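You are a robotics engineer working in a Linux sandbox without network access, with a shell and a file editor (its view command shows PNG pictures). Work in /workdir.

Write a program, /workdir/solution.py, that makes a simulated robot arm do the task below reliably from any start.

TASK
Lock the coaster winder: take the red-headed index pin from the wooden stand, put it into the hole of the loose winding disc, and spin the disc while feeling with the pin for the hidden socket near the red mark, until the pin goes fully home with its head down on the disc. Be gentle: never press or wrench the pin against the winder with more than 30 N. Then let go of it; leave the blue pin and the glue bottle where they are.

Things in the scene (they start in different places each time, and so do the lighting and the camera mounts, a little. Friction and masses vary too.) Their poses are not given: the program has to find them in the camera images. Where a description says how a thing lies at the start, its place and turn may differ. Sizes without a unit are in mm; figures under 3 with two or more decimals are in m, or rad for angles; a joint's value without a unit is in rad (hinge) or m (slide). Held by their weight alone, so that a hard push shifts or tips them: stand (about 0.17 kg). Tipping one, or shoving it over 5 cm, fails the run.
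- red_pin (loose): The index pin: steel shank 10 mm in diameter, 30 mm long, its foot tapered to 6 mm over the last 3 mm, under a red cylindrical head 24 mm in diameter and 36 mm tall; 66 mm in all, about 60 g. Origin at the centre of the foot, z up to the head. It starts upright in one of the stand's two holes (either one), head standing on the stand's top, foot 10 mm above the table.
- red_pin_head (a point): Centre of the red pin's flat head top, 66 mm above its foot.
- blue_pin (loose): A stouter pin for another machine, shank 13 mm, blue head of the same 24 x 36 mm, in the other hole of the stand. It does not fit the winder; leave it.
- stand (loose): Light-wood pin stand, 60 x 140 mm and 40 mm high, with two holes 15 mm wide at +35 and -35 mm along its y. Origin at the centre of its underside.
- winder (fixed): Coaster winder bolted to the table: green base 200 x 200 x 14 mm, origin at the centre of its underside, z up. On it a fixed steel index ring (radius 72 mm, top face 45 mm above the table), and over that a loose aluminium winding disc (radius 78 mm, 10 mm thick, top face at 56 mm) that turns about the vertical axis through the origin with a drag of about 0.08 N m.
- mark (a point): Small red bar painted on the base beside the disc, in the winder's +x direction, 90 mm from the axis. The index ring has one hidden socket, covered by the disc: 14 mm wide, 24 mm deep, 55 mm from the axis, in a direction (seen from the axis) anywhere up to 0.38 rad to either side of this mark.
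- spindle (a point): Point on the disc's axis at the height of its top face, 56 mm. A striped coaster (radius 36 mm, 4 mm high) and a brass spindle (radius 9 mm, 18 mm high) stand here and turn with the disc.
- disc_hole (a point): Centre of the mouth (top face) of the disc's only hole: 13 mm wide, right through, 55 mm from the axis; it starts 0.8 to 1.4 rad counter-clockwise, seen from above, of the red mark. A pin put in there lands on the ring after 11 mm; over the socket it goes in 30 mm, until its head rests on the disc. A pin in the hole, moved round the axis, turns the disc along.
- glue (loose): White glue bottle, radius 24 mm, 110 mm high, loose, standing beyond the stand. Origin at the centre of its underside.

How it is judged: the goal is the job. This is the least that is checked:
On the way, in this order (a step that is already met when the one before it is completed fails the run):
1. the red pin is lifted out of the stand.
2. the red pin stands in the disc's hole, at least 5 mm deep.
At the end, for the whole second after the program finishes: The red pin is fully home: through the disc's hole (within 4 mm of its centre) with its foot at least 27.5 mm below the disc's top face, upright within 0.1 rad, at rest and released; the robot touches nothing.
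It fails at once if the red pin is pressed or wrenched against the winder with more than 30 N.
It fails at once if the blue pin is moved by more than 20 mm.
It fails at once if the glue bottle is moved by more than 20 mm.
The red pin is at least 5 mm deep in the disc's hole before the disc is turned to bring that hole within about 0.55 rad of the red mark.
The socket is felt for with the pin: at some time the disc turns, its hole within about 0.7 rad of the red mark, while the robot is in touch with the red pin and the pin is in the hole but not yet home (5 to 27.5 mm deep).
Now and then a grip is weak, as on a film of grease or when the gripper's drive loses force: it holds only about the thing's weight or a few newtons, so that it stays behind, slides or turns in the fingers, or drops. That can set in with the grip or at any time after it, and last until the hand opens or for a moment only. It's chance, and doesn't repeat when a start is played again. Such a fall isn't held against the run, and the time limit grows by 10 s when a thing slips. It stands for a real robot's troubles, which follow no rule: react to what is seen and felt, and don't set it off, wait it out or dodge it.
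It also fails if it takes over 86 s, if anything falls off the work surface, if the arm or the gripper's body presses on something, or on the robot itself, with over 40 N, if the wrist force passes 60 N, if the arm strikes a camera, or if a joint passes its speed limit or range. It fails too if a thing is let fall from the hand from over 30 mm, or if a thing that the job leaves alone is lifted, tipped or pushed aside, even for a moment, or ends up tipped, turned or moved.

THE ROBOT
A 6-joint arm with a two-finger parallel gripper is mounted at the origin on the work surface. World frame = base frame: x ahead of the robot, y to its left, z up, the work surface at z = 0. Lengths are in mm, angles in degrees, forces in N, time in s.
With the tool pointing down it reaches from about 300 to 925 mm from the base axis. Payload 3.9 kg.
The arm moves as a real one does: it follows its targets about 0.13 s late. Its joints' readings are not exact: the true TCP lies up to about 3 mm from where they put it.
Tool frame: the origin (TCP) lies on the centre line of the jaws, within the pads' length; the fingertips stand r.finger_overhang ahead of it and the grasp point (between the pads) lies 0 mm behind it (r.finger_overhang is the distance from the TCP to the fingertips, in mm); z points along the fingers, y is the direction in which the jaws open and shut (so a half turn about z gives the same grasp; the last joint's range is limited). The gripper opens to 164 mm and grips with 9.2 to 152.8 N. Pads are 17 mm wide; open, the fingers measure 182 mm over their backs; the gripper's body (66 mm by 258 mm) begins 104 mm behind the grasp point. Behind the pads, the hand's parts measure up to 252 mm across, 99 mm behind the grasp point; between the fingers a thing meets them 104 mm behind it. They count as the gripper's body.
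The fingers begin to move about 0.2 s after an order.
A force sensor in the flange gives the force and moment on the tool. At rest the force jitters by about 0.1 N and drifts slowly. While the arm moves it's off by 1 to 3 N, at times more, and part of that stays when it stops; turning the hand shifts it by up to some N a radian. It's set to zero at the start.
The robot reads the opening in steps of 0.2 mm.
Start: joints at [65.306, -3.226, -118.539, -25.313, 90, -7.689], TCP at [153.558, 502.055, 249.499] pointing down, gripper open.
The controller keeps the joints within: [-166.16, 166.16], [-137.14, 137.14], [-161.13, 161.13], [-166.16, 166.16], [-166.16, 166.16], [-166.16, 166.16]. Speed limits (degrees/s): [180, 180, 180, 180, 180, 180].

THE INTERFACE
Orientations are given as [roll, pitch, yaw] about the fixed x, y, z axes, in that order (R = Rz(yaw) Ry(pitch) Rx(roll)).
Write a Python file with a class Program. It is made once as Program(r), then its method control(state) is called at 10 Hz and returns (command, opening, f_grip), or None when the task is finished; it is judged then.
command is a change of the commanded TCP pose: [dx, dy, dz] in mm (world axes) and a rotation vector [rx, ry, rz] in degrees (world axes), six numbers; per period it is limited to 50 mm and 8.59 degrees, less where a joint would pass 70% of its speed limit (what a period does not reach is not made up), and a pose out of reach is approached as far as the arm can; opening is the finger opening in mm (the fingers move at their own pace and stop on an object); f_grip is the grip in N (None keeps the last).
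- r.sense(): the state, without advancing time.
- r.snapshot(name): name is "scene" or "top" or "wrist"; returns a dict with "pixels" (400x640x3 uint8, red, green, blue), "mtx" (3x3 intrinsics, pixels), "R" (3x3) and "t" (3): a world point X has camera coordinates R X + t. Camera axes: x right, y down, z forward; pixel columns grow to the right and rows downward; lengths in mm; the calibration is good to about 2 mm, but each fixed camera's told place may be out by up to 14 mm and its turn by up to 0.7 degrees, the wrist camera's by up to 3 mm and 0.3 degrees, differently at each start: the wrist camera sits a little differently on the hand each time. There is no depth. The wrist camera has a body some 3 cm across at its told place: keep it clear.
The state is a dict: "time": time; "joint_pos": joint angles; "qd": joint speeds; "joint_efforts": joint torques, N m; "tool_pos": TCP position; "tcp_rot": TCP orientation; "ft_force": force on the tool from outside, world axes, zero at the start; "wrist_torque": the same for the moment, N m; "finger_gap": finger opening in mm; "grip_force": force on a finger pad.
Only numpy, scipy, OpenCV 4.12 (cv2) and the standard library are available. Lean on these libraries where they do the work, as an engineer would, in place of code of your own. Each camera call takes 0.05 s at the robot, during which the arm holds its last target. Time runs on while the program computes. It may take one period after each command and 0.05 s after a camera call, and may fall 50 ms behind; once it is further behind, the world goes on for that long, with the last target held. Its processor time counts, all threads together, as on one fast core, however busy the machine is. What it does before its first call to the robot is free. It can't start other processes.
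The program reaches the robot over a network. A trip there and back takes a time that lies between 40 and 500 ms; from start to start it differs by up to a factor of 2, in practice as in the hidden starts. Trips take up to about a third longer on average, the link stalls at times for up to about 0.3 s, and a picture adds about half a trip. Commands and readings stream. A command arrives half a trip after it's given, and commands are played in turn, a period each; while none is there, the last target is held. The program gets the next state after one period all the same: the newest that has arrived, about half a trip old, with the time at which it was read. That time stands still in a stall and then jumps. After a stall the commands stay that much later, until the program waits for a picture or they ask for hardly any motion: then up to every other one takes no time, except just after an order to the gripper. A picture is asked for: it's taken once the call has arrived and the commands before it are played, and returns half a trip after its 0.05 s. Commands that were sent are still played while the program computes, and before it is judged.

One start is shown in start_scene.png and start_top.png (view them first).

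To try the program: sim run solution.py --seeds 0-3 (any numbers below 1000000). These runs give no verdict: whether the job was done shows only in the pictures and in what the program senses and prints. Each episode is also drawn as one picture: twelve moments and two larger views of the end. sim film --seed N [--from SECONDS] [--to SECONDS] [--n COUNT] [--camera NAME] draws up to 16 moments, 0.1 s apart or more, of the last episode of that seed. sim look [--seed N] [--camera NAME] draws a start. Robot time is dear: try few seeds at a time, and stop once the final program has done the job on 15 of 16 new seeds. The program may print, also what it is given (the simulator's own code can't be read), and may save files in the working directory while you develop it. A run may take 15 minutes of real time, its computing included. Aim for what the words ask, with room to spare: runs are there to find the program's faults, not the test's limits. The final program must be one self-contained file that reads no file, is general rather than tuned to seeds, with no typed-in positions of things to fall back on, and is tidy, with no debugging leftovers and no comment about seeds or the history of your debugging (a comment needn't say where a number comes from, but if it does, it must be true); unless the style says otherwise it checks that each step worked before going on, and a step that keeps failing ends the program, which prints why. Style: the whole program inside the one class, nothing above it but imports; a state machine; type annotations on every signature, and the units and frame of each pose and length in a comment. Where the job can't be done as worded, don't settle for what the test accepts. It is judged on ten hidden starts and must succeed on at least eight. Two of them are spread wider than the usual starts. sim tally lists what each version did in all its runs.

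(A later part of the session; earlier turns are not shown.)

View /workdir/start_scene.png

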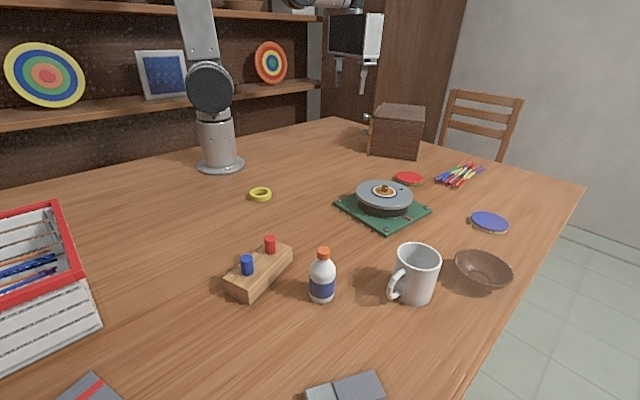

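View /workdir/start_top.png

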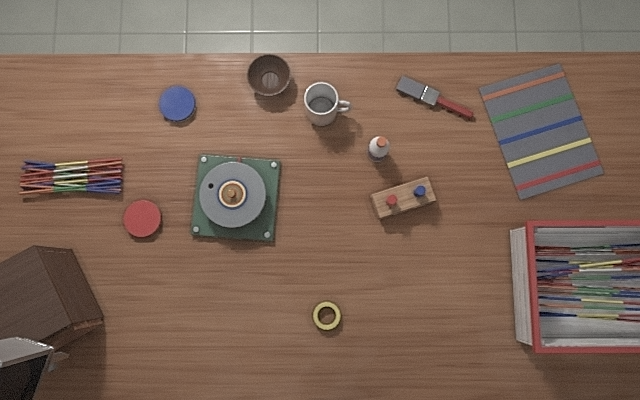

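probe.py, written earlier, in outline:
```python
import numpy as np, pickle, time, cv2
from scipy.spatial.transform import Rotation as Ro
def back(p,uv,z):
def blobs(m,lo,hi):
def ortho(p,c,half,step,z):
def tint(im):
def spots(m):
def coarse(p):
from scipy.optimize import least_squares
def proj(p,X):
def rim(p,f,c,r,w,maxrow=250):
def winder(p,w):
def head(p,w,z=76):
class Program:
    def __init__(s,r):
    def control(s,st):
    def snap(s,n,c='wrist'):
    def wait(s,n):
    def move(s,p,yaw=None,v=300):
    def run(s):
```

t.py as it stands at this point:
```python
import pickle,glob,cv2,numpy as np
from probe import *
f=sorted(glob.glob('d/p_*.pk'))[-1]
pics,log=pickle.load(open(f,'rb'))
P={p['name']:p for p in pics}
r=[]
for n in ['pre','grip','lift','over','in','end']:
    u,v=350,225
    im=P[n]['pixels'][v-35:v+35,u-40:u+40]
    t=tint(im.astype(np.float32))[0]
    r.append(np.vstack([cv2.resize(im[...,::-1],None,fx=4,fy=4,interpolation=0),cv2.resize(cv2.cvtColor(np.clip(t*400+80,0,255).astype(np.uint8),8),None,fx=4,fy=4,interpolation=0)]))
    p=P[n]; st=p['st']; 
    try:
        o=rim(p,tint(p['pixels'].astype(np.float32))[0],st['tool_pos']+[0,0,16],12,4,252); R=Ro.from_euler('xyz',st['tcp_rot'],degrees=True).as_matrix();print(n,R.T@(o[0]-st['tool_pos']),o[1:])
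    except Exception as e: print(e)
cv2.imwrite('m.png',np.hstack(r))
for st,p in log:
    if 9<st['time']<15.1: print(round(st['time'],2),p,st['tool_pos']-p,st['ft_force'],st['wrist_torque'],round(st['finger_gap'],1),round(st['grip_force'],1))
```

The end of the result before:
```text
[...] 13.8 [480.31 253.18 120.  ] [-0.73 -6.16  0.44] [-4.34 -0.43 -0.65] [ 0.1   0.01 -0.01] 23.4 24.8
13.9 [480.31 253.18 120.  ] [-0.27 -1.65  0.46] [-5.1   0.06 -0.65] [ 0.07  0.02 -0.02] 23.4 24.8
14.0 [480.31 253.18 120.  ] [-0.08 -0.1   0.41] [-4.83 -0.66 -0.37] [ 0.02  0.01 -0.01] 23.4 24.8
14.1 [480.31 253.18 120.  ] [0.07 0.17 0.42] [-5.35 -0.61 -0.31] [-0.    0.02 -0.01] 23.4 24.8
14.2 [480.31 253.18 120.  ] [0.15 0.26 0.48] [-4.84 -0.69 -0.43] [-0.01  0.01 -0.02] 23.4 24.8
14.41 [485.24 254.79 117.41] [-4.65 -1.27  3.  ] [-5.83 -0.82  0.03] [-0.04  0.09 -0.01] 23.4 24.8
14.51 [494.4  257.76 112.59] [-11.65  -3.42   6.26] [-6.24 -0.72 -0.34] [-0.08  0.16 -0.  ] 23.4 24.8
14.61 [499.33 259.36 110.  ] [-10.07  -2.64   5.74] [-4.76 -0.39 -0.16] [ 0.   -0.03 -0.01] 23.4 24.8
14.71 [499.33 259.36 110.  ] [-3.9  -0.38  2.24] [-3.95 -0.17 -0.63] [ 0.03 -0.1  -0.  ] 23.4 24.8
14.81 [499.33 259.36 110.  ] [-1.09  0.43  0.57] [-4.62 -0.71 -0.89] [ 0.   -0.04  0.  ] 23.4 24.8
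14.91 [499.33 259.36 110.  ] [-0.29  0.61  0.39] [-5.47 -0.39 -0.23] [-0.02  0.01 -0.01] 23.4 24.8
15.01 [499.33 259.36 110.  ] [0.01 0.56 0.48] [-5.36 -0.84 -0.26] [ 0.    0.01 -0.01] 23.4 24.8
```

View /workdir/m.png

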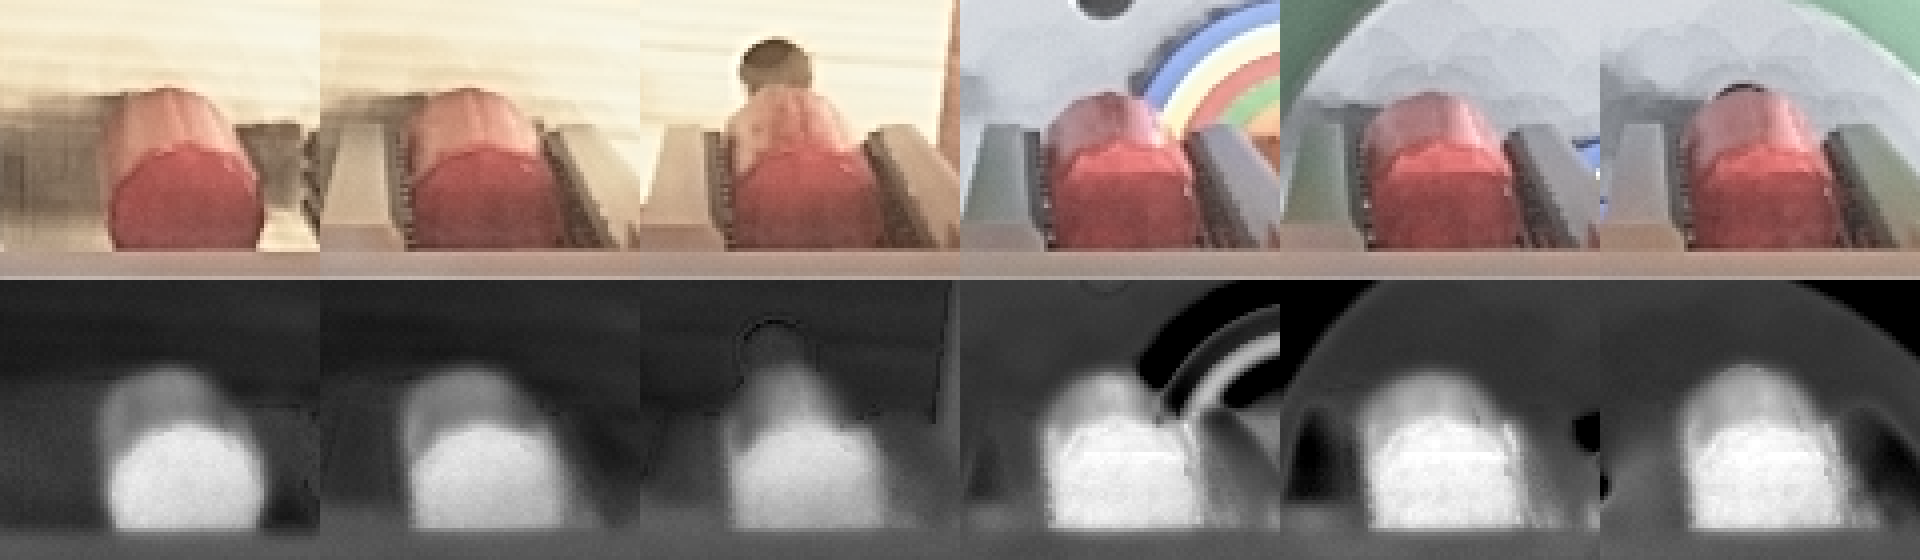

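```bash
cd /workdir; cat > t.py <<'E'
import pickle,glob,cv2,numpy as np
from probe import *
fs=sorted(glob.glob('d/p_*.pk'))
for f in fs:
    pics,log=pickle.load(open(f,'rb'))
    for p in pics[:7]: st=p['st']; print(p['name'],st['tcp_rot'][2].round(),st['ft_force'],st['joint_pos'])
P={p['name']:p for p in pics}
a=np.radians(np.linspace(-50,50,15))+np.radians(-17); xs=np.arange(14,-14,-.7)
for n in ['grip','lift','over','over2','in','end']:
    p=P[n]; st=p['st'];R=Ro.from_euler('xyz',st['tcp_rot'],degrees=True).as_matrix()
    X=np.stack([xs[:,None]+12*np.cos(a),-2.2+12*np.sin(a)+0*xs[:,None]-.3*xs[:,None],0*a+0*xs[:,None]],-1)@R.T+st['tool_pos']
    uv=proj(p,X).astype(np.float32)
    I=p['pixels'].astype(np.float32)
    v=cv2.remap(tint(I)[0],uv[...,0],uv[...,1],1)
    print(n,(np.median(v,1)*100).astype(int))
print(xs)
# crate rim height
E
python3 t.py
```

```text
top 73.0 [ 0.02  0.31 -0.1 ] [  65.31   -3.22 -118.58  -25.29   90.     -7.69]
w200 0.0 [-2.28 -1.21 -0.08] [   5.89    1.06 -123.53  -34.66   90.      5.87]
w130 -0.0 [-1.76 -1.59  0.51] [   6.32    4.19 -135.35  -49.66   89.98    6.36]
w130y 40.0 [-1.01 -0.9   0.62] [   6.35    4.2  -135.39  -49.68   90.    -33.65]
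p150 0.0 [-2.27 -0.68  0.28] [ -42.79    9.85 -123.86  -43.76   90.03  -42.8 ]
p105 -0.0 [-2.01 -1.2   0.26] [ -41.45   17.09 -124.31  -51.5    90.05  -41.43]
sc -0.0 [-2.25 -1.27  0.48] [ -41.44   17.1  -124.33  -51.52   90.05  -41.43]
top 73.0 [ 0.11 -0.17 -0.09] [  65.31   -3.22 -118.58  -25.29   90.     -7.69]
w200 0.0 [-7.15  0.76 -0.07] [  17.56    0.97 -123.62  -34.65   89.98   17.54]
w130 -0.0 [-5.81  0.6  -0.03] [  18.94    4.47 -135.02  -49.61   89.97   18.97]
w130y 40.0 [-2.41 -0.97  0.59] [  18.96    4.48 -135.08  -49.64   89.98  -21.03]
p150 0.0 [-6.07  0.36  0.2 ] [ -41.27    2.57 -132.45  -45.07   90.04  -41.29]
p105 -0.0 [-6.95  0.12  0.37] [ -39.84   10.94 -133.39  -54.43   90.04  -39.83]
sc 0.0 [-6.91  0.23  0.11] [ -39.82   10.95 -133.41  -54.46   90.04  -39.82]
top 73.0 [ 0.11 -0.17 -0.09] [  65.31   -3.22 -118.58  -25.29   90.     -7.69]
w130 0.0 [-6.95  0.66 -0.43] [  19.18    3.91 -135.73  -49.69   89.98   19.16]
w130b 18.0 [-5.22  0.06 -0.04] [  15.99    3.89 -135.75  -49.72   89.98   -1.98]
p150 18.0 [-5.18  0.34  0.01] [ -42.24    2.73 -132.27  -45.03   90.05  -60.26]
p106 18.0 [-5.   -0.72  0.43] [ -41.99   11.8  -131.94  -53.78   90.06  -59.98]
pre 18.0 [-5.26 -0.83  0.54] [ -40.83   19.95 -133.25  -63.25   90.05  -58.84]
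grip 18.0 [-5.03 -0.71  1.19] [ -40.83   19.96 -133.26  -63.29   90.05  -58.83]
grip [-10 -10 -11 -11 -12 -12 -12 -12 -12 -12 -12 -12 -11 -10  -6  -1   4   9  10  11  11  11  10  10  10  12  14  18  24  29  31  34  35  35  35  34  34  32  32  31]
lift [ -9  -9  -9  -9 -10 -10  -9  -9  -9  -8  -8  -8  -9  -8  -6  -4  -1   0   3   4   6   6   8   8   9  11  15  20  25  28  31  33  33  34  34  33  32  32  31  30]
over [-5 -5 -5 -5 -5 -6 -6 -6 -6 -6 -7 -7 -7 -6 -4  0  3  8 11 15 17 18 19 20 23 27 31 35 35 37 39 40 40 40 39 42 41 39 39 38]
over2 [-6 -6 -6 -6 -7 -6 -7 -7 -7 -6 -6 -6 -5 -4  0  4  9 12 16 19 21 22 22 23 24 27 31 35 36 38 40 41 41 41 41 42 42 41 40 40]
in [-7 -7 -7 -7 -7 -7 -7 -7 -7 -7 -7 -7 -7 -6 -4 -1  4 11 15 17 20 20 22 22 24 27 32 36 36 38 40 41 41 41 41 43 41 40 40 40]
end [-6 -6 -6 -7 -7 -7 -7 -7 -7 -7 -7 -6 -4 -1  5 10 13 17 20 21 21 21 22 22 24 27 31 35 36 38 39 40 41 40 42 42 41 40 39 40]
[ 14.   13.3  12.6  11.9  11.2  10.5   9.8   9.1   8.4   7.7   7.    6.3   5.6   4.9   4.2   3.5   2.8   2.1   1.4   0.7   0.   -0.7  -1.4  -2.1  -2.8  -3.5  -4.2  -4.9  -5.6  -6.3  -7.   -7.7  -8.4
  -9.1  -9.8 -10.5 -11.2 -11.9 -12.6 -13.3]
```

```bash
cd /workdir; cat > solution.py <<'E'
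from collections import Counter
from typing import Any, Callable, Generator, Optional

import cv2
import numpy as np
from scipy.optimize import least_squares
from scipy.spatial.transform import Rotation


class Program:
    """Takes the red pin from its stand and locks the coaster winder with it.

    A state machine. Each state is a generator that yields one arm command per period and
    returns the name of the next state:

        survey > measure > find > grasp > lift > carry > insert > turn > feel > seat > release > find > done

    Whenever the grip or the pin's depth is in doubt, the pin is put down and `find` decides from
    pictures how to go on. A dropped pin is recovered by search > find > pick_up > carry.

    Units: mm, degrees, N, s. Positions are in the world (base) frame unless marked "tool frame".
    The hand's orientation is Rz(yaw) Ry(pitch) Rx(180): pitch 0 points straight down.
    Bearings are angles about world z, counter-clockwise from world x.
    """

    Steps = Generator[np.ndarray, None, Any]  # yields commands, returns a result
    Picture = dict[str, np.ndarray]

    class Fault(Exception):
        """A step failed in a way that no state can make good."""

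    # Sizes of the things, mm.
    PIN_LENGTH = 66.0
    HEAD_RADIUS = 12.0
    HEAD_LENGTH = 36.0
    PIN_SPACING = 70.0
    HOLE_RADIUS = 6.5
    DISC_RADIUS = 78.0
    ORBIT = 55.0  # from the winder's axis to the hole and to the socket
    SOCKET_LEAD = 3.5  # from where the foot loses the ring to the socket's centre

    # Heights above the table (world z), mm.
    BASE_Z = 14.0
    STAND_Z = 40.0
    RING_Z = 45.0
    DISC_Z = 56.0
    STORED_TOP_Z = 76.0  # the head's top with the pin in the stand
    HOME_TOP_Z = 92.0  # the head's top with the pin home
    VIEW_Z = 140.0  # TCP for close pictures; the fingertips clear the glue bottle
    CARRY_Z = 155.0  # TCP in transit; the foot clears the spindle even if the pin slides

    # Grip and contact.
    GRIP = 25.0  # N
    GRASP_DEPTH = 17.0  # mm from the head's top down to the TCP
    TOUCH = 4.5  # N that count as contact
    PRESS = 7.0  # N on the ring while feeling
    OVERLOAD = 20.0  # N at which a turn is broken off
    MAX_LEAD = 1.3  # mm the target may run ahead in a guarded descent; the arm gives ~14 N/mm
    SWEEP = 28.0  # degrees felt to either side of the mark (the socket is within 22)
    PICK_PITCH = 30.0  # degrees the hand leans to pick up a lying pin

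    PERIOD = 0.1  # s
    MAX_VISITS = 6  # times a state may be entered
    HAND_ROW = 250  # the hand hides the wrist picture below this pixel row
    FINGER_ROW = 216  # the fingers may hide it below this one

    def __init__(self, r: Any) -> None:
        self.robot = r
        self.states: dict[str, Callable[[], Program.Steps]] = {
            f.__name__: f for f in (self.survey, self.measure, self.find, self.grasp, self.lift, self.carry,
                                    self.insert, self.turn, self.feel, self.seat, self.release, self.search,
                                    self.pick_up)}
        self.visits: Counter = Counter()
        self.name = "survey"
        self.routine = self.survey()
        self.trouble = "none"  # the latest setback, for the final message
        self.sensed: dict[str, Any] = {}

        self.pos = np.zeros(3)  # commanded TCP, world, mm
        self.yaw = self.pitch = 0.0  # commanded orientation, degrees
        self.opening = 50.0  # commanded finger opening, mm
        self.park = (self.pos, self.yaw)  # start pose, out of the top camera's way
        self.tare = np.zeros(3)  # force reading without contact, world, N

        self.camera_shift = np.zeros(3)  # true minus told place of the wrist camera, camera frame, mm
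        self.scenery = np.zeros(0)  # redness of the top view without the pin
        self.axis = np.zeros(3)  # winder's axis at the disc's top, world, mm
        self.hole = np.zeros(3)  # mouth of the disc's hole, world, mm
        self.mark = 0.0  # bearing of the red mark from the axis, degrees
        self.yaw_offset = 0.0  # yaw minus the hole's bearing while turning, a multiple of 180 degrees
        self.head = np.zeros(3)  # where the pin's head was last seen or left, world, mm
        self.lying_view: Program.Picture = {}  # picture from straight above a lying pin

        self.holding = False
        self.foot = np.zeros(3)  # the held pin's foot, tool frame, mm
        self.lean = 0.0  # pitch at which the held pin is upright, degrees
        self.well_held = False  # the pin sits in the fingers as it was meant to
        self.ring_touch = 0.0  # TCP height with the foot on the ring, world, mm
        self.sense_of_turn = -1.0  # +1 counter-clockwise, -1 clockwise

    def control(self, state: dict[str, Any]) -> Optional[tuple[list[float], float, float]]:
        """Advances the state machine by one period."""
        self.sensed = state
        try:
            if self.holding and state["finger_gap"] < 1.5 * self.HEAD_RADIUS:
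                self.holding = False
                self.enter(self.setback("the pin slipped out of the fingers", "release"))
            while True:
                try:
                    return next(self.routine).tolist(), self.opening, self.GRIP
                except StopIteration as end:
                    if end.value == "done":
                        print("The pin is home and released.")
                        return None
                    self.enter(end.value)
        except self.Fault as fault:
            print(f"Giving up in '{self.name}': {fault}.")
            return None

    def enter(self, name: str) -> None:
        self.name = name
        self.visits[name] += 1
        if self.visits[name] > self.MAX_VISITS:
            raise self.Fault(f"too many attempts; the last trouble was that {self.trouble}")
        self.routine = self.states[name]()

    def setback(self, trouble: str, remedy: str) -> str:
        """Reports a setback and passes on the state that deals with it."""
        self.trouble = trouble
        print(f"{self.sensed['time']:.1f} s, {self.name}: {trouble}; going on with '{remedy}'.")
        return remedy

    # ------------------------------------------------------------------ states

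    def survey(self) -> Steps:
        """Finds the winder and the red pin roughly, in the top camera."""
        self.pos, self.yaw = np.array(self.sensed["tool_pos"]), float(self.sensed["tcp_rot"][2])
        self.park = (self.pos, self.yaw)
        yield self.hold()
        picture = self.robot.snapshot("top")
        axis, head = self.spot_winder(picture), self.spot_stored_pin(picture)
        if axis is None or head is None:
            return self.setback("the top camera shows no winder or no pair of pins", "survey")
        self.axis, self.head = axis, head
        red, grid = self.table_map(picture, self.STAND_Z, 0)
        red[np.linalg.norm(grid[..., :2] - head[:2], axis=-1) < 40] = 0
        self.scenery = cv2.dilate(np.maximum(red, 0), np.ones((5, 5)))
        return "measure"

    def measure(self) -> Steps:
        """Measures the winder from two yaws, which also reveals how the wrist camera really sits."""
        self.camera_shift = np.zeros(3)
        rows, sides = [], []
        for turn, height in ((-20.0, self.VIEW_Z + 30), (70.0, self.VIEW_Z + 10)):
            yaw = self.bearing(self.axis) + turn
            yield from self.move(self.stand_off(self.axis, (60, -22), yaw, height), yaw)
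            picture = self.look()
            disc = self.fit_disc(picture)
            if disc is None:
                return self.setback("the disc's rim is not clear in the picture", "measure")
            # true centre = centre seen + camera shift; the unknowns are its x, y and the shift
            rows.append(np.hstack([np.eye(3)[:, :2], -picture["R"].T]))
            sides.append(disc - [0, 0, self.DISC_Z])
            self.axis[:2] = disc[:2]
        solution = np.linalg.lstsq(np.vstack(rows), np.concatenate(sides), rcond=None)[0]
        self.axis[:2], self.camera_shift = solution[:2], solution[2:]
        self.pos = np.array(self.sensed["tool_pos"])  # the arm has come to rest on its target
        picture = self.look()
        hole, mark = self.fit_hole(picture), self.fit_mark(picture)
        if hole is None or mark is None or np.linalg.norm(self.camera_shift) > 10:
            return self.setback("the hole or the mark is not clear in the picture", "measure")
        self.hole, self.mark = hole, mark
        midway = (self.hole_bearing() + mark - self.SWEEP) / 2
        self.yaw_offset = self.wrap(midway, self.bearing(self.axis), 180) - midway
        return "find"

    def find(self) -> Steps:
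        """Locates the free pin's head from two viewpoints and decides what it needs."""
        yaw = self.turn_yaw() if self.on_disc(self.head) else self.bearing(self.head) + 90
        views, fits = [], []
        for offset in ((72, -22), (28, 18)):  # head's x, y in the tool frame: under the camera, then aside
            yield from self.move(self.stand_off(self.head, offset, yaw, self.VIEW_Z), yaw, 0.0)
            views.append(self.look())
            fits.append(self.fit_head(views[-1]))
            if fits[-1] is None:
                return self.setback("the pin is not where it was expected", "search")
            self.head = fits[-1][0]
        self.head = self.triangulate(views, [centre for centre, _ in fits])
        height, is_round = self.head[2], fits[0][1]
        if self.on_disc(self.head):
            if is_round and abs(height - self.HOME_TOP_Z) < 3.5 and np.linalg.norm((self.head - self.hole)[:2]) < 7:
                return "done"
            if height > self.HOME_TOP_Z:
                return self.setback("the pin stands in the hole but is not home", "grasp")
        elif is_round and height > self.PIN_LENGTH:
            return "grasp"
        self.lying_view = views[0]
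        return self.setback("the pin has fallen over", "pick_up")

    def grasp(self) -> Steps:
        """Grips the head of the standing pin, in the stand or leaning in the disc's hole."""
        in_hole = self.on_disc(self.head)
        up = np.array([0.0, 0.0, 1.0])  # the pin's axis, world
        if in_hole:
            up = self.head - [*self.hole[:2], (self.RING_Z + self.DISC_Z) / 2]
            up /= np.linalg.norm(up)
        elif abs(self.head[2] - self.STORED_TOP_Z) < 4:
            self.head[2] = self.STORED_TOP_Z
        pitch = float(np.degrees(np.arctan2(up @ self.heading(self.yaw), up[2])))
        point = self.head - self.GRASP_DEPTH * up
        self.opening = 64.0 if in_hole else 50.0
        yield from self.move(point + [0, 0, 36], pitch=pitch, settle=False)
        yield from self.move(point, speed=100)
        self.foot, self.lean = np.array([0, 0, self.PIN_LENGTH - self.GRASP_DEPTH]), 0.0
        if not (yield from self.close()):
            return self.setback("the fingers got no firm hold of the head", "release")
        self.well_held = True
        if not in_hole:
            return "lift"
        self.hole = self.on_orbit(self.bearing(point - self.axis))
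        yield from self.move(self.tcp_for([*self.hole[:2], self.RING_Z + 3], self.turn_yaw(), 0.0),
                             self.turn_yaw(), 0.0, speed=30)
        self.sense_of_turn = -1.0
        return "turn"

    def lift(self) -> Steps:
        """Draws the pin out of the stand, and puts it back if it slides in the fingers."""
        start, gripped = self.pos, self.held_rims(self.look())[0]
        yield from self.move(start + [0, 0, 40], speed=100)
        if abs(self.held_rims(self.look())[0] - gripped) > 1.2:
            yield from self.move(start + [0, 0, 24], speed=60)
            self.zero_force()
            yield from self.descend(start[2])
            return self.setback("the pin slides in the fingers", "release")
        return "carry"

    def carry(self) -> Steps:
        """Takes the pin to the disc, and there looks at both the hole and the pin in the fingers."""
        yield from self.move([*self.pos[:2], max(self.pos[2], self.CARRY_Z)], settle=False)
        yaw = self.turn_yaw()
        beside = self.stand_off(self.hole, (15, -30), yaw, self.CARRY_Z)
        yield from self.move(beside, yaw, 0.0)
        picture = self.look()
        hole = self.fit_hole(picture)
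        if hole is not None:
            self.hole = hole
        if self.well_held:
            slide, tilt = self.held_pose(picture)
            if abs(slide) > 5 or abs(tilt) > 4:
                self.shift_grip(slide, tilt)
                return self.setback("the pin has shifted in the fingers", "insert")
        return "insert"

    def insert(self) -> Steps:
        """Lowers the pin through the disc's hole until it stands on the ring."""
        yaw = self.turn_yaw()
        if abs(self.lean) > self.PICK_PITCH:  # lean the hand sideways, where the arm has room
            yaw = self.bearing(self.hole) + np.copysign(90, self.yaw - self.bearing(self.hole))
            yield from self.move(self.pos, yaw, self.lean, settle=False)
        yield from self.move(self.tcp_for(self.hole + [0, 0, 26], yaw, self.lean), yaw, self.lean, settle=False)
        clearance = 5.0 if self.well_held else 9.0
        for miss in [np.zeros(3)] + [3.5 * self.heading(yaw + turn) for turn in (0, 180, 60, 240, 120, 300)]:
            mouth = self.tcp_for(self.hole + miss, yaw, self.lean)
            yield from self.move(mouth + [0, 0, clearance], speed=100)
            self.zero_force()
            touched = yield from self.descend(mouth[2] - (self.DISC_Z - self.RING_Z) - clearance)
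            depth = mouth[2] - self.sensed["tool_pos"][2]
            if not touched:
                return self.setback("the pin gives way in the fingers", "release")
            if depth > 6:
                if not self.well_held:
                    return self.setback("the pin is in the hole but needs a fresh grip", "release")
                self.hole = self.on_orbit(self.bearing(self.hole + miss - self.axis))
                yield from self.move(self.pos + [0, 0, 3])
                return "turn"
            yield from self.move(self.pos + [0, 0, 3], settle=False)
        return self.setback("the pin lands on the disc beside the hole", "carry")

    def turn(self) -> Steps:
        """Turns the disc, the foot just clear of the ring, to where the sweep begins."""
        self.zero_force()
        start, end = self.hole_bearing(), self.mark - self.sense_of_turn * self.SWEEP
        for share in self.ramp(1.5 * abs(end - start) / 40):
            yield self.orbit_step(start + share * (end - start), self.pos[2])
            if np.linalg.norm(self.force()) > self.OVERLOAD:
                return self.setback("the disc does not turn freely", "release")
        yield from self.settle()
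        return "feel"

    def feel(self) -> Steps:
        """Drags the foot over the ring, pressing lightly, until the ring's support ends."""
        self.zero_force()
        if not (yield from self.descend(self.RING_Z + self.foot[2] - 6)):
            return self.setback("the ring cannot be felt", "release")
        self.ring_touch = self.sensed["tool_pos"][2]
        yield from self.press()
        if self.force()[2] < self.TOUCH:
            return self.setback("the pin gives way in the fingers", "release")
        stride = self.sense_of_turn * np.degrees(0.8 / self.ORBIT)  # 0.8 mm a period
        end = self.mark + self.sense_of_turn * self.SWEEP
        edge, edge_time = None, 0.0  # bearing and time at which the support ended
        while self.sense_of_turn * (end - self.hole_bearing()) > 0 or edge is not None:
            force = self.force()
            if np.linalg.norm(force) > self.OVERLOAD:
                yield from self.move(self.pos + [0, 0, 2])
                return self.setback("the pin catches on something", "release")
            if force[2] > 0.35 * self.PRESS:
                edge = None
            elif edge is None:
                edge, edge_time = self.bearing(self.sensed["tool_pos"] - self.axis), self.sensed["time"]
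            elif self.sensed["time"] > edge_time:
                self.hole = self.on_orbit(edge + self.sense_of_turn * np.degrees(self.SOCKET_LEAD / self.ORBIT))
                return "seat"
            yield self.orbit_step(self.hole_bearing() + stride, self.pos[2] + 0.008 * (force[2] - self.PRESS))
        yield from self.move(self.pos + [0, 0, 3])
        self.sense_of_turn *= -1
        return self.setback("the sweep met no socket", "turn")

    def seat(self) -> Steps:
        """Centres the pin over the socket and lowers it until its head is on the disc."""
        yield self.orbit_step(self.hole_bearing(), self.ring_touch + 0.5)
        yield from self.settle()
        travel = self.RING_Z + self.PIN_LENGTH - self.HOME_TOP_Z
        touched = yield from self.descend(self.ring_touch - travel - 2)
        depth = self.ring_touch - self.sensed["tool_pos"][2]
        if touched and depth > travel - 2:
            return "release"
        if touched and depth < 1.5:
            yield from self.move(self.pos + [0, 0, 3])
            return self.setback("there is no socket where the support ended", "turn")
        return self.setback("the head was not felt to reach the disc", "release")

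    def release(self) -> Steps:
        """Takes the load off the pin, lets go and rises clear of it."""
        if self.holding:
            yield from self.move([*self.pos[:2], self.sensed["tool_pos"][2] + 0.3])
        self.holding, self.opening = False, 56.0
        if self.on_disc(self.pos):
            self.head = self.hole + [0, 0, 45]
        yield from self.wait_for(lambda: self.sensed["finger_gap"] > self.opening - 4, 3.0)
        if self.sensed["finger_gap"] < self.opening - 12:
            raise self.Fault("the fingers do not open")
        yield from self.move([*self.pos[:2], max(self.pos[2], self.VIEW_Z)], settle=False)
        dropped_on_the_way = np.linalg.norm((self.pos - self.head)[:2]) > 50
        return "search" if dropped_on_the_way else "find"

    def search(self) -> Steps:
        """Clears the top camera's view and finds the pin as a red spot that is not scenery."""
        yield from self.move([*self.pos[:2], self.CARRY_Z + 30], pitch=0.0, settle=False)
        yield from self.move(*self.park, speed=480)
        red, grid = self.table_map(self.robot.snapshot("top"), self.STAND_Z, 0)
        _, strength, _, (column, row) = cv2.minMaxLoc(cv2.GaussianBlur(red - self.scenery, (0, 0), 2))
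        if strength < 0.1:
            return self.setback("the top camera does not show the pin", "search")
        self.head = grid[row, column]
        return "find"

    def pick_up(self) -> Steps:
        """Grips a lying pin with the hand leaning towards its head, so that it can be swung upright."""
        centre, bearing = self.fit_lying(self.lying_view)
        azimuth = self.bearing(centre)
        yaw = self.wrap(bearing, azimuth, 180)
        side = float(np.sign(self.heading(yaw) @ self.heading(bearing)))  # +1: head towards tool +x
        cramped = self.heading(bearing) @ self.heading(azimuth) < -0.45  # the hand would lean towards the base
        pitch = 0.0 if cramped else side * self.PICK_PITCH
        point = centre + [0, 0, 5]
        self.opening = 46.0
        yield from self.move([*point[:2], self.VIEW_Z], yaw, pitch, settle=False)
        yield from self.move(point + [0, 0, 12], speed=200)
        self.zero_force()
        if (yield from self.descend(point[2])):
            yield from self.move(self.pos + [0, 0, 2])
        foot = centre - (self.PIN_LENGTH - self.HEAD_LENGTH / 2) * self.heading(bearing)
        self.foot = self.orientation(yaw, pitch).inv().apply(foot - self.pos)
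        self.lean, self.well_held = pitch - side * 90, False
        if not (yield from self.close()):
            return self.setback("the fingers got no firm hold of the lying pin", "release")
        if not cramped:
            return "carry"
        yield from self.move(self.pos + [0, 0, 4], settle=False)
        yield from self.move(self.pos, azimuth + np.copysign(90, yaw - azimuth), settle=False)
        yield from self.move(self.pos - [0, 0, 3])
        return self.setback("the pin had to be turned to a better heading first", "release")

    # ------------------------------------------------------------------ motion and touch

    def step(self, pos: np.ndarray, yaw: float, pitch: float) -> np.ndarray:
        """The command that takes the commanded pose to the given one."""
        spin = self.orientation(yaw, pitch) * self.orientation(self.yaw, self.pitch).inv()
        command = np.concatenate([pos - self.pos, spin.as_rotvec(degrees=True)])
        self.pos, self.yaw, self.pitch = pos, yaw, pitch
        return command

    def hold(self) -> np.ndarray:
        return np.zeros(6)

    def orbit_step(self, bearing: float, height: float) -> np.ndarray:
        """Takes the pin to a bearing round the axis; the jaws, which carry the drag, stay tangential."""
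        self.hole = self.on_orbit(bearing)
        return self.step(np.array([*self.hole[:2], height]), self.turn_yaw(), 0.0)

    def ramp(self, duration: float) -> np.ndarray:
        """The share of a smooth move that is done after each period."""
        t = np.linspace(0, 1, max(1, int(np.ceil(duration / self.PERIOD))) + 1)[1:]
        return t * t * (3 - 2 * t)

    def move(self, pos: Any, yaw: Optional[float] = None, pitch: Optional[float] = None,
             speed: float = 400.0, settle: bool = True) -> Steps:
        """Moves the TCP in a line to pos, at up to speed mm/s, 1 m/s^2 and 70 degrees/s."""
        start = np.array([*self.pos, self.yaw, self.pitch])
        way = np.array([*pos, self.yaw if yaw is None else yaw, self.pitch if pitch is None else pitch]) - start
        length, angle = np.linalg.norm(way[:3]), np.linalg.norm(way[3:])
        for share in self.ramp(max(1.5 * length / speed, np.sqrt(6 * length / 1000), 1.5 * angle / 70)):
            pose = start + share * way
            yield self.step(pose[:3], pose[3], pose[4])
        if settle:
            yield from self.settle()

    def settle(self) -> Steps:
        """Waits until the arm rests at the commanded pose, making up for motion it has lost."""
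        def at_rest() -> bool:
            return np.abs(self.sensed["qd"]).max() < 0.8

        def error() -> np.ndarray:
            turned = Rotation.from_euler("xyz", self.sensed["tcp_rot"], degrees=True)
            spin = self.orientation(self.yaw, self.pitch) * turned.inv()
            return np.concatenate([self.pos - self.sensed["tool_pos"], spin.as_rotvec(degrees=True)])

        yield self.hold()
        for _ in range(2):
            if (yield from self.wait_for(lambda: at_rest() and np.linalg.norm(error()) < 2, 2.0)):
                return
            if self.holding and np.linalg.norm(error()) < 5:  # held off its target by the pin's contacts
                return
            if np.linalg.norm(error()) > 40:
                break
            part = error() / 8
            for _ in range(8):
                yield part
        raise self.Fault("the arm does not reach its target")

    def wait_for(self, condition: Callable[[], bool], patience: float) -> Steps:
        """Holds still until the condition is met (True) or patience seconds are over (False)."""
        for _ in range(round(patience / self.PERIOD)):
            if condition():
                return True
            yield self.hold()
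        return False

    def close(self) -> Steps:
        """Closes the fingers; True if they press on something as wide as the pin's head."""
        self.opening = 0.0
        firm = yield from self.wait_for(lambda: self.sensed["grip_force"] > 0.8 * self.GRIP
                                        and self.sensed["finger_gap"] < 2 * self.HEAD_RADIUS + 2, 2.0)
        self.holding = firm and self.sensed["finger_gap"] > 2 * self.HEAD_RADIUS - 3
        return self.holding

    def zero_force(self) -> None:
        self.tare = np.array(self.sensed["ft_force"])

    def force(self) -> np.ndarray:
        """Contact force on the tool, world axes, N."""
        return self.sensed["ft_force"] - self.tare

    def descend(self, floor: float) -> Steps:
        """Lowers the TCP until contact (True) or down to the height floor (False).

        The target never leads the sensed height by more than MAX_LEAD, which bounds the force
        however late the readings come.
        """
        sag = np.clip(self.sensed["tool_pos"][2] - self.pos[2], -0.5, 0.5)
        for _ in range(200):
            height = self.sensed["tool_pos"][2]
            if self.force()[2] > self.TOUCH:
                yield self.step(np.array([*self.pos[:2], height - sag - 0.4]), self.yaw, self.pitch)
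                return True
            if height < floor + 0.3:
                return False
            target = np.clip(max(height - sag - self.MAX_LEAD, floor - 1), self.pos[2] - 0.6, self.pos[2])
            yield self.step(np.array([*self.pos[:2], target]), self.yaw, self.pitch)
        raise self.Fault("a descent makes no headway")

    def press(self) -> Steps:
        """Builds up the feeling force on the ring."""
        for _ in range(10):
            rise = np.clip(0.012 * (self.force()[2] - self.PRESS), -0.06, 0.06)
            yield self.step(self.pos + [0, 0, rise], self.yaw, self.pitch)

    def shift_grip(self, slide: float, tilt: float) -> None:
        """Notes that the held pin has slid out by slide mm and turned by tilt degrees about the jaws' axis."""
        along = np.array([np.sin(np.radians(tilt)), 0, np.cos(np.radians(tilt))])  # head to foot, tool frame
        self.foot = (self.PIN_LENGTH - self.GRASP_DEPTH + slide) * along
        self.lean, self.well_held = tilt, False

    # ------------------------------------------------------------------ geometry

    @staticmethod
    def orientation(yaw: float, pitch: float) -> Rotation:
        return Rotation.from_euler("xyz", [180, pitch, yaw], degrees=True)

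    @staticmethod
    def heading(bearing: Any) -> np.ndarray:
        """Horizontal unit vectors for one or more bearings."""
        angle = np.radians(bearing)
        return np.stack([np.cos(angle), np.sin(angle), np.zeros_like(angle)], axis=-1)

    @staticmethod
    def bearing(vector: np.ndarray) -> float:
        return float(np.degrees(np.arctan2(vector[1], vector[0])))

    @staticmethod
    def wrap(angle: float, near: float, period: float = 360.0) -> float:
        """The angle, changed by whole periods to lie closest to near."""
        return near + (angle - near + period / 2) % period - period / 2

    def on_orbit(self, bearing: Any) -> np.ndarray:
        return self.axis + self.ORBIT * self.heading(bearing)

    def on_disc(self, point: np.ndarray) -> bool:
        return bool(np.linalg.norm((point - self.axis)[:2]) < self.DISC_RADIUS + 8)

    def hole_bearing(self) -> float:
        return self.wrap(self.bearing(self.hole - self.axis), self.mark)

    def turn_yaw(self) -> float:
        return self.hole_bearing() + self.yaw_offset

    def tcp_for(self, foot: Any, yaw: float, pitch: float) -> np.ndarray:
        """The TCP position that puts the held pin's foot at the given world point."""
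        return foot - self.orientation(yaw, pitch).apply(self.foot)

    def stand_off(self, point: np.ndarray, offset: tuple[float, float], yaw: float, height: float) -> np.ndarray:
        """The TCP position, at the given height, from which point has the tool-frame x, y of offset."""
        return np.array([*(point - self.orientation(yaw, 0.0).apply([*offset, 0]))[:2], height])

    # ------------------------------------------------------------------ vision

    def look(self) -> Picture:
        """A wrist picture with its camera's place corrected."""
        picture = dict(self.robot.snapshot("wrist"))
        picture["t"] = picture["t"] - self.camera_shift
        return picture

    @staticmethod
    def eye(picture: Picture) -> np.ndarray:
        """The camera's place, world, mm."""
        return -picture["R"].T @ picture["t"]

    @staticmethod
    def sample(picture: Picture, points: np.ndarray) -> tuple[np.ndarray, np.ndarray]:
        """The colours seen at a 2-D array of world points, and their pixel rows (inf outside the picture)."""
        rays = (points @ picture["R"].T + picture["t"]) @ picture["mtx"].T
        u, v = (rays[..., :2] / rays[..., 2:]).astype(np.float32).transpose(2, 0, 1)
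        pixels = picture["pixels"].astype(np.float32)
        inside = (u >= 0) & (u < pixels.shape[1]) & (v >= 0) & (v < pixels.shape[0])
        return cv2.remap(pixels, u, v, cv2.INTER_LINEAR), np.where(inside, v, np.inf)

    @staticmethod
    def tints(colours: np.ndarray) -> np.ndarray:
        """Redness, greenness and blueness, all near or below zero for wood and grey."""
        r, g, b = np.moveaxis(colours, -1, 0)
        return np.stack([(r - g - 1.5 * np.abs(g - b)) / (r + 20),
                         (g - np.maximum(r, b)) / (g + 20),
                         (b - np.maximum(r, g)) / (b + 20)])

    @staticmethod
    def plane(centre: Any, half: float, cell: float) -> np.ndarray:
        """A square horizontal grid of world points; columns run along x and rows along y."""
        ticks = np.arange(-half, half + cell / 2, cell)
        x, y = np.meshgrid(ticks, ticks)
        return np.stack([x, y, np.zeros_like(x)], axis=-1) + centre

    def table_map(self, picture: Picture, height: float, tint: int) -> tuple[np.ndarray, np.ndarray]:
        """One tint of the top picture over the arm's reach in 3 mm cells, and the cells' world points."""
        grid = self.plane([self.eye(picture)[0], 0, height], 660, 3)
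        return self.tints(self.sample(picture, grid)[0])[tint], grid

    def spot_winder(self, picture: Picture) -> Optional[np.ndarray]:
        """The middle of the 200 mm green square, at the disc's height."""
        green, grid = self.table_map(picture, self.BASE_Z, 1)
        mask = (cv2.GaussianBlur(green, (0, 0), 0.7) > 0.03).astype(np.uint8)
        mask = cv2.morphologyEx(mask, cv2.MORPH_CLOSE, np.ones((5, 5)))
        outlines = cv2.findContours(mask, cv2.RETR_EXTERNAL, cv2.CHAIN_APPROX_SIMPLE)[0]
        for outline in sorted(outlines, key=cv2.contourArea, reverse=True):
            (column, row), size, _ = cv2.minAreaRect(outline)
            if 150 < 3 * min(size) and 3 * max(size) < 250:
                return np.array([*grid[round(row), round(column), :2], self.DISC_Z])
        return None

    def spot_stored_pin(self, picture: Picture) -> Optional[np.ndarray]:
        """The lone red spot that has a lone blue spot PIN_SPACING away."""
        def spots(tint: int) -> list[tuple[np.ndarray, float]]:
            level, grid = self.table_map(picture, self.STORED_TOP_Z, tint)
            level = np.maximum(cv2.GaussianBlur(level, (0, 0), 1.3), 0)
            level = level - cv2.dilate(level, cv2.circle(np.zeros((17, 17), np.uint8), (8, 8), 8, 1))
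            peaks = (level > 0.08) & (level == cv2.dilate(level, np.ones((9, 9))))
            return list(zip(grid[peaks], level[peaks]))

        reds, blues = spots(0), spots(2)
        pairs = [(min(redness, blueness), red) for red, redness in reds for blue, blueness in blues
                 if abs(np.linalg.norm(red - blue) - self.PIN_SPACING) < 10]
        return max(pairs, key=lambda pair: pair[0])[1] if pairs else None

    def fit_circle(self, picture: Picture, level: Callable[[np.ndarray], np.ndarray], centre: np.ndarray,
                   radius: float, reach: float) -> tuple[np.ndarray, float, float]:
        """Fits a horizontal circle to where level(colour) falls outwards, within reach mm of a guess.

        Returns its centre, its radius and the share of the rim that was found on it.
        """
        spokes = self.heading(np.arange(0.0, 360.0, 5.0))
        centre = np.array(centre, float)
        for width in (reach, 2.5):
            radii = radius + np.linspace(-width, width, 41)
            colours, rows = self.sample(picture, centre + spokes[:, None] * radii[:, None])
            profile = level(colours)
            edge = (profile[:, :-4] - profile[:, 4:]).argmax(axis=1) + 2
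            seen = (rows.max(axis=1) < self.HAND_ROW) & (edge > 2) & (edge < 38)
            if seen.sum() < 12:
                return centre, radius, 0.0
            rim = (centre + spokes * radii[edge, None])[seen, :2]
            fit = least_squares(lambda c: np.linalg.norm(rim - c[:2], axis=1) - c[2], [*centre[:2], radius],
                                loss="cauchy", f_scale=0.4)
            centre[:2], radius = fit.x[:2], fit.x[2]
        return centre, radius, float((np.abs(fit.fun) < 0.8).sum() / len(spokes))

    def fit_disc(self, picture: Picture) -> Optional[np.ndarray]:
        """The disc's centre in space; its distance follows from its known size."""
        grid = self.plane(self.axis, 90, 1)
        blue = np.clip(self.tints(self.sample(picture, grid)[0])[2], 0, 0.3)
        coaster_rim = cv2.circle(np.zeros((81, 81), np.float32), (40, 40), 34, 1, 3)
        column, row = cv2.minMaxLoc(cv2.filter2D(blue, -1, coaster_rim, borderType=cv2.BORDER_CONSTANT))[3]
        centre, radius, found = self.fit_circle(picture, lambda c: c[..., 2], grid[row, column], self.DISC_RADIUS, 5)
        if found < 0.45 or abs(radius - self.DISC_RADIUS) > 3:
            return None
        return self.eye(picture) + (centre - self.eye(picture)) * self.DISC_RADIUS / radius

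    def round_scan(self, picture: Picture, radii: np.ndarray, height: float,
                   level: Callable[[np.ndarray], np.ndarray]) -> tuple[float, float]:
        """The bearing from the winder's axis at which level(colour) peaks, and by how much."""
        bearings = np.arange(0.0, 360.0)
        colours, rows = self.sample(picture, [*self.axis[:2], height] + self.heading(bearings) * radii[:, None, None])
        profile = level(colours).mean(axis=0)
        seen = rows.max(axis=0) < self.FINGER_ROW
        profile = np.where(seen, profile - np.median(profile[seen]), 0)
        profile = sum(np.roll(profile, k) for k in range(-3, 4)) / 7
        return self.wrap(bearings[profile.argmax()], 0), float(profile.max())

    def fit_hole(self, picture: Picture) -> Optional[np.ndarray]:
        """The mouth of the hole: the dark circle on the orbit."""
        def darkness(colours: np.ndarray) -> np.ndarray:
            return -colours.max(axis=-1)

        bearing, _ = self.round_scan(picture, self.ORBIT + np.arange(-3.0, 4.0), self.DISC_Z, darkness)
        centre, radius, found = self.fit_circle(picture, darkness, self.on_orbit(bearing), self.HOLE_RADIUS, 4)
        on_orbit = abs(np.linalg.norm(centre - self.axis) - self.ORBIT) < 2.5
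        return centre if found > 0.7 and on_orbit and abs(radius - self.HOLE_RADIUS) < 1 else None

    def fit_mark(self, picture: Picture) -> Optional[float]:
        """The bearing of the red mark, which lies on the green base."""
        bearing, contrast = self.round_scan(picture, np.arange(89.0, 97.0), self.BASE_Z, lambda c: self.tints(c)[0])
        return bearing if contrast > 0.1 else None

    def fit_head(self, picture: Picture) -> Optional[tuple[np.ndarray, bool]]:
        """The red head near self.head, as it appears at that height, and whether it is round."""
        grid = self.plane(self.head, 60, 1)
        colours, rows = self.sample(picture, grid)
        red = np.where(rows < self.HAND_ROW, np.maximum(self.tints(colours)[0], 0), 0).astype(np.float32)
        spot = cv2.GaussianBlur(cv2.erode(red, np.ones((7, 7))), (0, 0), 5)
        lone = spot - cv2.GaussianBlur(spot, (0, 0), 14)
        _, strength, _, (column, row) = cv2.minMaxLoc(lone[15:-15, 15:-15])
        if strength < 0.05:
            return None
        guess = grid[row + 15, column + 15]
        centre, radius, found = self.fit_circle(picture, lambda c: self.tints(c)[0], guess, self.HEAD_RADIUS, 5)
        if found < 0.5 or np.linalg.norm(centre - guess) > 6:
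            return guess, False
        return centre, found > 0.7

    def triangulate(self, pictures: list[Picture], points: list[np.ndarray]) -> np.ndarray:
        """The point closest to the lines of sight from each picture's camera through its point."""
        rows, sides = [], []
        for picture, point in zip(pictures, points):
            ray = point - self.eye(picture)
            rows.append(np.eye(3) - np.outer(ray, ray) / (ray @ ray))
            sides.append(rows[-1] @ point)
        return np.linalg.solve(sum(rows), sum(sides))

    def fit_lying(self, picture: Picture) -> tuple[np.ndarray, float]:
        """The centre of a lying pin's head, and the bearing from its foot to its head."""
        floors = np.array([0.0, self.BASE_Z, self.STAND_Z, self.DISC_Z])
        if self.on_disc(self.head):
            floors = floors[[1, 3]]
        elif np.linalg.norm((self.head - self.axis)[:2]) > 2 * self.DISC_RADIUS - 14:
            floors = floors[[0, 2]]
        height = floors[np.abs(floors + 1.3 * self.HEAD_RADIUS - self.head[2]).argmin()] + self.HEAD_RADIUS
        grid = self.plane([*self.head[:2], height], 35, 0.5)
        red = cv2.GaussianBlur(self.tints(self.sample(picture, grid)[0])[0], (0, 0), 1.5)
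        mask = cv2.morphologyEx((red > 0.5 * red.max()).astype(np.uint8), cv2.MORPH_OPEN, np.ones((13, 13)))
        outlines = cv2.findContours(mask, cv2.RETR_EXTERNAL, cv2.CHAIN_APPROX_SIMPLE)[0]
        if not outlines:
            raise self.Fault("the fallen pin's head cannot be made out")
        (column, row), (width, length), angle = cv2.minAreaRect(max(outlines, key=cv2.contourArea))
        if 0.5 * max(width, length) < 29:
            raise self.Fault("the fallen pin does not lie flat")
        centre = grid[round(row), round(column)]
        lengthwise = angle if width > length else angle + 90

        def shank_contrast(bearing: float) -> float:
            along = centre - np.arange(22.0, 44.0)[:, None] * self.heading(bearing)
            across = np.arange(-12.0, 13.0)[:, None, None] * self.heading(bearing + 90)
            strip = np.log(self.sample(picture, along + across)[0].mean(axis=1) + 10)
            return min(np.linalg.norm(strip[9:16] - flank.mean(axis=0), axis=1).mean()
                       for flank in (strip[:4], strip[-4:]))

        return centre, max((lengthwise, lengthwise + 180), key=shank_contrast)

    def held_rims(self, picture: Picture) -> tuple[float, float]:
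        """Where the held head's upper and lower rims appear: x in the tool frame's plane z = 0, mm.

        Towards the camera the redness falls in two steps, from top face to side to background.
        """
        turned = Rotation.from_euler("xyz", self.sensed["tcp_rot"], degrees=True)
        eye = turned.inv().apply(self.eye(picture) - self.sensed["tool_pos"])
        shifts = np.arange(-12.0, 20.0, 0.2)
        arc = self.HEAD_RADIUS * self.heading(self.bearing(eye) + np.linspace(-45, 45, 15))
        points = arc + shifts[:, None, None] * [1, eye[1] / eye[0], 0]
        colours, _ = self.sample(picture, points @ turned.as_matrix().T + self.sensed["tool_pos"])
        sums = np.cumsum(np.median(np.maximum(self.tints(colours)[0], -0.08), axis=1))
        i, j = np.triu_indices(len(shifts) - 5, 10)
        i, j = i[i > 4], j[i > 4]
        best = np.argmax(sums[i] ** 2 / (i + 1) + (sums[j] - sums[i]) ** 2 / (j - i)
                         + (sums[-1] - sums[j]) ** 2 / (len(shifts) - 1 - j))
        return shifts[i[best]], shifts[j[best]]

    def held_pose(self, picture: Picture) -> tuple[float, float]:
        """How far the held pin has slid out (mm) and turned about the jaws' axis (degrees)."""
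        turned = Rotation.from_euler("xyz", self.sensed["tcp_rot"], degrees=True)
        eye = turned.inv().apply(self.eye(picture) - self.sensed["tool_pos"])
        seen = np.array(self.held_rims(picture))

        def mismatch(pose: np.ndarray) -> np.ndarray:
            along = pose[0] - self.GRASP_DEPTH + np.array([0, self.HEAD_LENGTH])
            sin, cos = np.sin(np.radians(pose[1])), np.cos(np.radians(pose[1]))
            x, z = along * sin + self.HEAD_RADIUS * cos, along * cos - self.HEAD_RADIUS * sin
            return eye[0] + (x - eye[0]) * eye[2] / (eye[2] - z) - self.HEAD_RADIUS - seen

        slide, tilt = least_squares(mismatch, [0.0, 0.0]).x
        return float(slide), float(tilt)
E
cat > dbg_tail.py <<'E'

import pickle,time
np.set_printoptions(precision=2,suppress=True,linewidth=200)
Base=Program
class Rec:
    def __init__(s,r,o): s.r=r;s.o=o
    def snapshot(s,n):
        p=s.r.snapshot(n); q=dict(p); q.update(name=s.o.name+'%.0f'%s.o.sensed['time'],st=s.o.sensed,shift=s.o.camera_shift.copy(),axis=s.o.axis.copy(),head=s.o.head.copy()); s.o.pics.append(q); return p
class Dbg(Base):
    def __init__(s,r):
        super().__init__(Rec(r,s)); s.pics=[]; s.log=[]; s.tr=[]; s.pk={}
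    def inject(s,out): return out
    def control(s,st):
        try: out=super().control(st)
        except Exception:
            s.dump(); raise
        s.log.append((s.name,st,s.pos.copy(),s.force()))
        if s.name in('insert','turn','feel','seat'): s.pk[s.name]=round(max(s.pk.get(s.name,0),float(np.linalg.norm(s.force()))),1)
        if out is None or st['time']>84 and len(s.log)%20==0: s.dump()
        return s.inject(out) if out else out
    def dump(s):
        f=f'/workdir/d/p_{int(time.time()*100)}.pk'
        print(' '.join(s.tr)); print('shift',s.camera_shift,'mark',s.mark,'sock',round(s.hole_bearing()-s.mark,1),'ring',round(s.ring_touch,1),s.pk,f[-16:])
        pickle.dump((s.pics,s.log),open(f,'wb'))
    def enter(s,n):
        s.tr.append('%s@%.1f'%(n,s.sensed['time'])); super().enter(n)
    def held_pose(s,p):
        o=super().held_pose(p); print(' held',np.array(o)); return o
    def held_rims(s,p):
        o=super().held_rims(p); s.tr.append('rims%s'%np.array(o)); return o
    def fit_circle(s,p,l,c,r,w):
        o=super().fit_circle(p,l,c,r,w); s.tr.append('(%.1f %.2f)'%o[1:]); return o
    def triangulate(s,a,b):
        o=super().triangulate(a,b); print(' tri',o,'dhole',(o-s.hole)[:2]); return o
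    def fit_lying(s,p):
        o=super().fit_lying(p); print(' lying',o); return o
Program=Dbg
E
cat solution.py dbg_tail.py > dbg.py; sim run dbg.py --seeds 2-4
```

```text
seed 2: ran (34.45 s)
  peaks (forces smoothed over 0.04 s; joint_speed as a share of its limit): {'wrist_N': 12.48, 'joint_speed': 0.4}
  printed:
     tri [ 461.56 -324.91   75.02] dhole [ -75.59 -479.  ]
     held [ 0.11 -3.27]
     tri [544.88 103.32  91.79] dhole [-0.23  0.49]
    The pin is home and released.
    measure@0.1 (77.8 0.97) (77.9 0.99) (6.3 1.00) find@4.8 (11.3 0.96) (11.3 0.93) grasp@8.2 lift@10.3 rims[-4.8  3.8] rims[-4.4  3.8] carry@11.3 (6.1 0.79) rims[-4.   4.2] insert@14.1 turn@19.2 feel@21.0 seat@24.9 release@29.6 find@31.0 (11.0 0.86) (11.3 0.88)
    shift [-0.57 -3.04 -1.42] mark -30.0 sock 10.7 ring 93.9 {'insert': 9.6, 'turn': 3.6, 'feel': 12.4, 'seat': 6.6} _179921848450.pk
seed 3: ran (34.32 s)
  peaks (forces smoothed over 0.04 s; joint_speed as a share of its limit): {'wrist_N': 11.27, 'joint_speed': 0.39}
  printed:
     tri [ 458.43 -199.39   74.89] dhole [ -42.82 -550.79]
     held [ 0.02 -1.94]
     tri [525.1  317.15  90.88] dhole [-0.23  0.13]
    The pin is home and released.
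    measure@0.1 (78.1 1.00) (78.1 0.99) (6.4 0.99) find@4.4 (11.4 0.97) (11.3 0.92) grasp@8.2 lift@10.3 rims[-5.   3.6] rims[-4.8  4. ] carry@11.3 (6.2 0.89) rims[-4.4  4.4] insert@14.3 turn@19.4 feel@20.8 seat@24.4 release@29.5 find@30.9 (11.2 0.90) (11.4 0.89)
    shift [ 0.92 -1.31  0.13] mark 1.0 sock 11.7 ring 94.3 {'insert': 9.5, 'turn': 2.6, 'feel': 11.4, 'seat': 7.8} _179921848295.pk
seed 4: ran (36.56 s)
  peaks (forces smoothed over 0.04 s; joint_speed as a share of its limit): {'wrist_N': 9.65, 'joint_speed': 0.39}
  printed:
     tri [ 537.01 -384.15   74.59] dhole [ -78.48 -491.62]
     held [ 0.44 -1.81]
     tri [615.4   42.19  91.69] dhole [-0.6   0.04]
    The pin is home and released.
    measure@0.1 (77.3 1.00) (77.3 0.99) (6.3 1.00) find@5.1 (11.5 0.92) (11.5 0.92) grasp@8.4 lift@10.6 rims[-5.   4.2] rims[-4.8  5. ] carry@11.6 (6.1 0.86) rims[-4.2  4.4] insert@14.4 turn@19.4 feel@21.2 seat@26.9 release@31.6 find@33.1 (11.3 0.92) (11.4 0.92)
    shift [ 0.83 -0.   -2.96] mark -30.0 sock -5.9 ring 93.9 {'insert': 8.9, 'turn': 4.5, 'feel': 9.5, 'seat': 7.8} _179921848654.pk
seed 2 drawn, picture: /workdir/pics/film_9_2.png
seed 3 drawn, picture: /workdir/pics/film_9_3.png
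seed 4 drawn, picture: /workdir/pics/film_9_4.png
3 run
```

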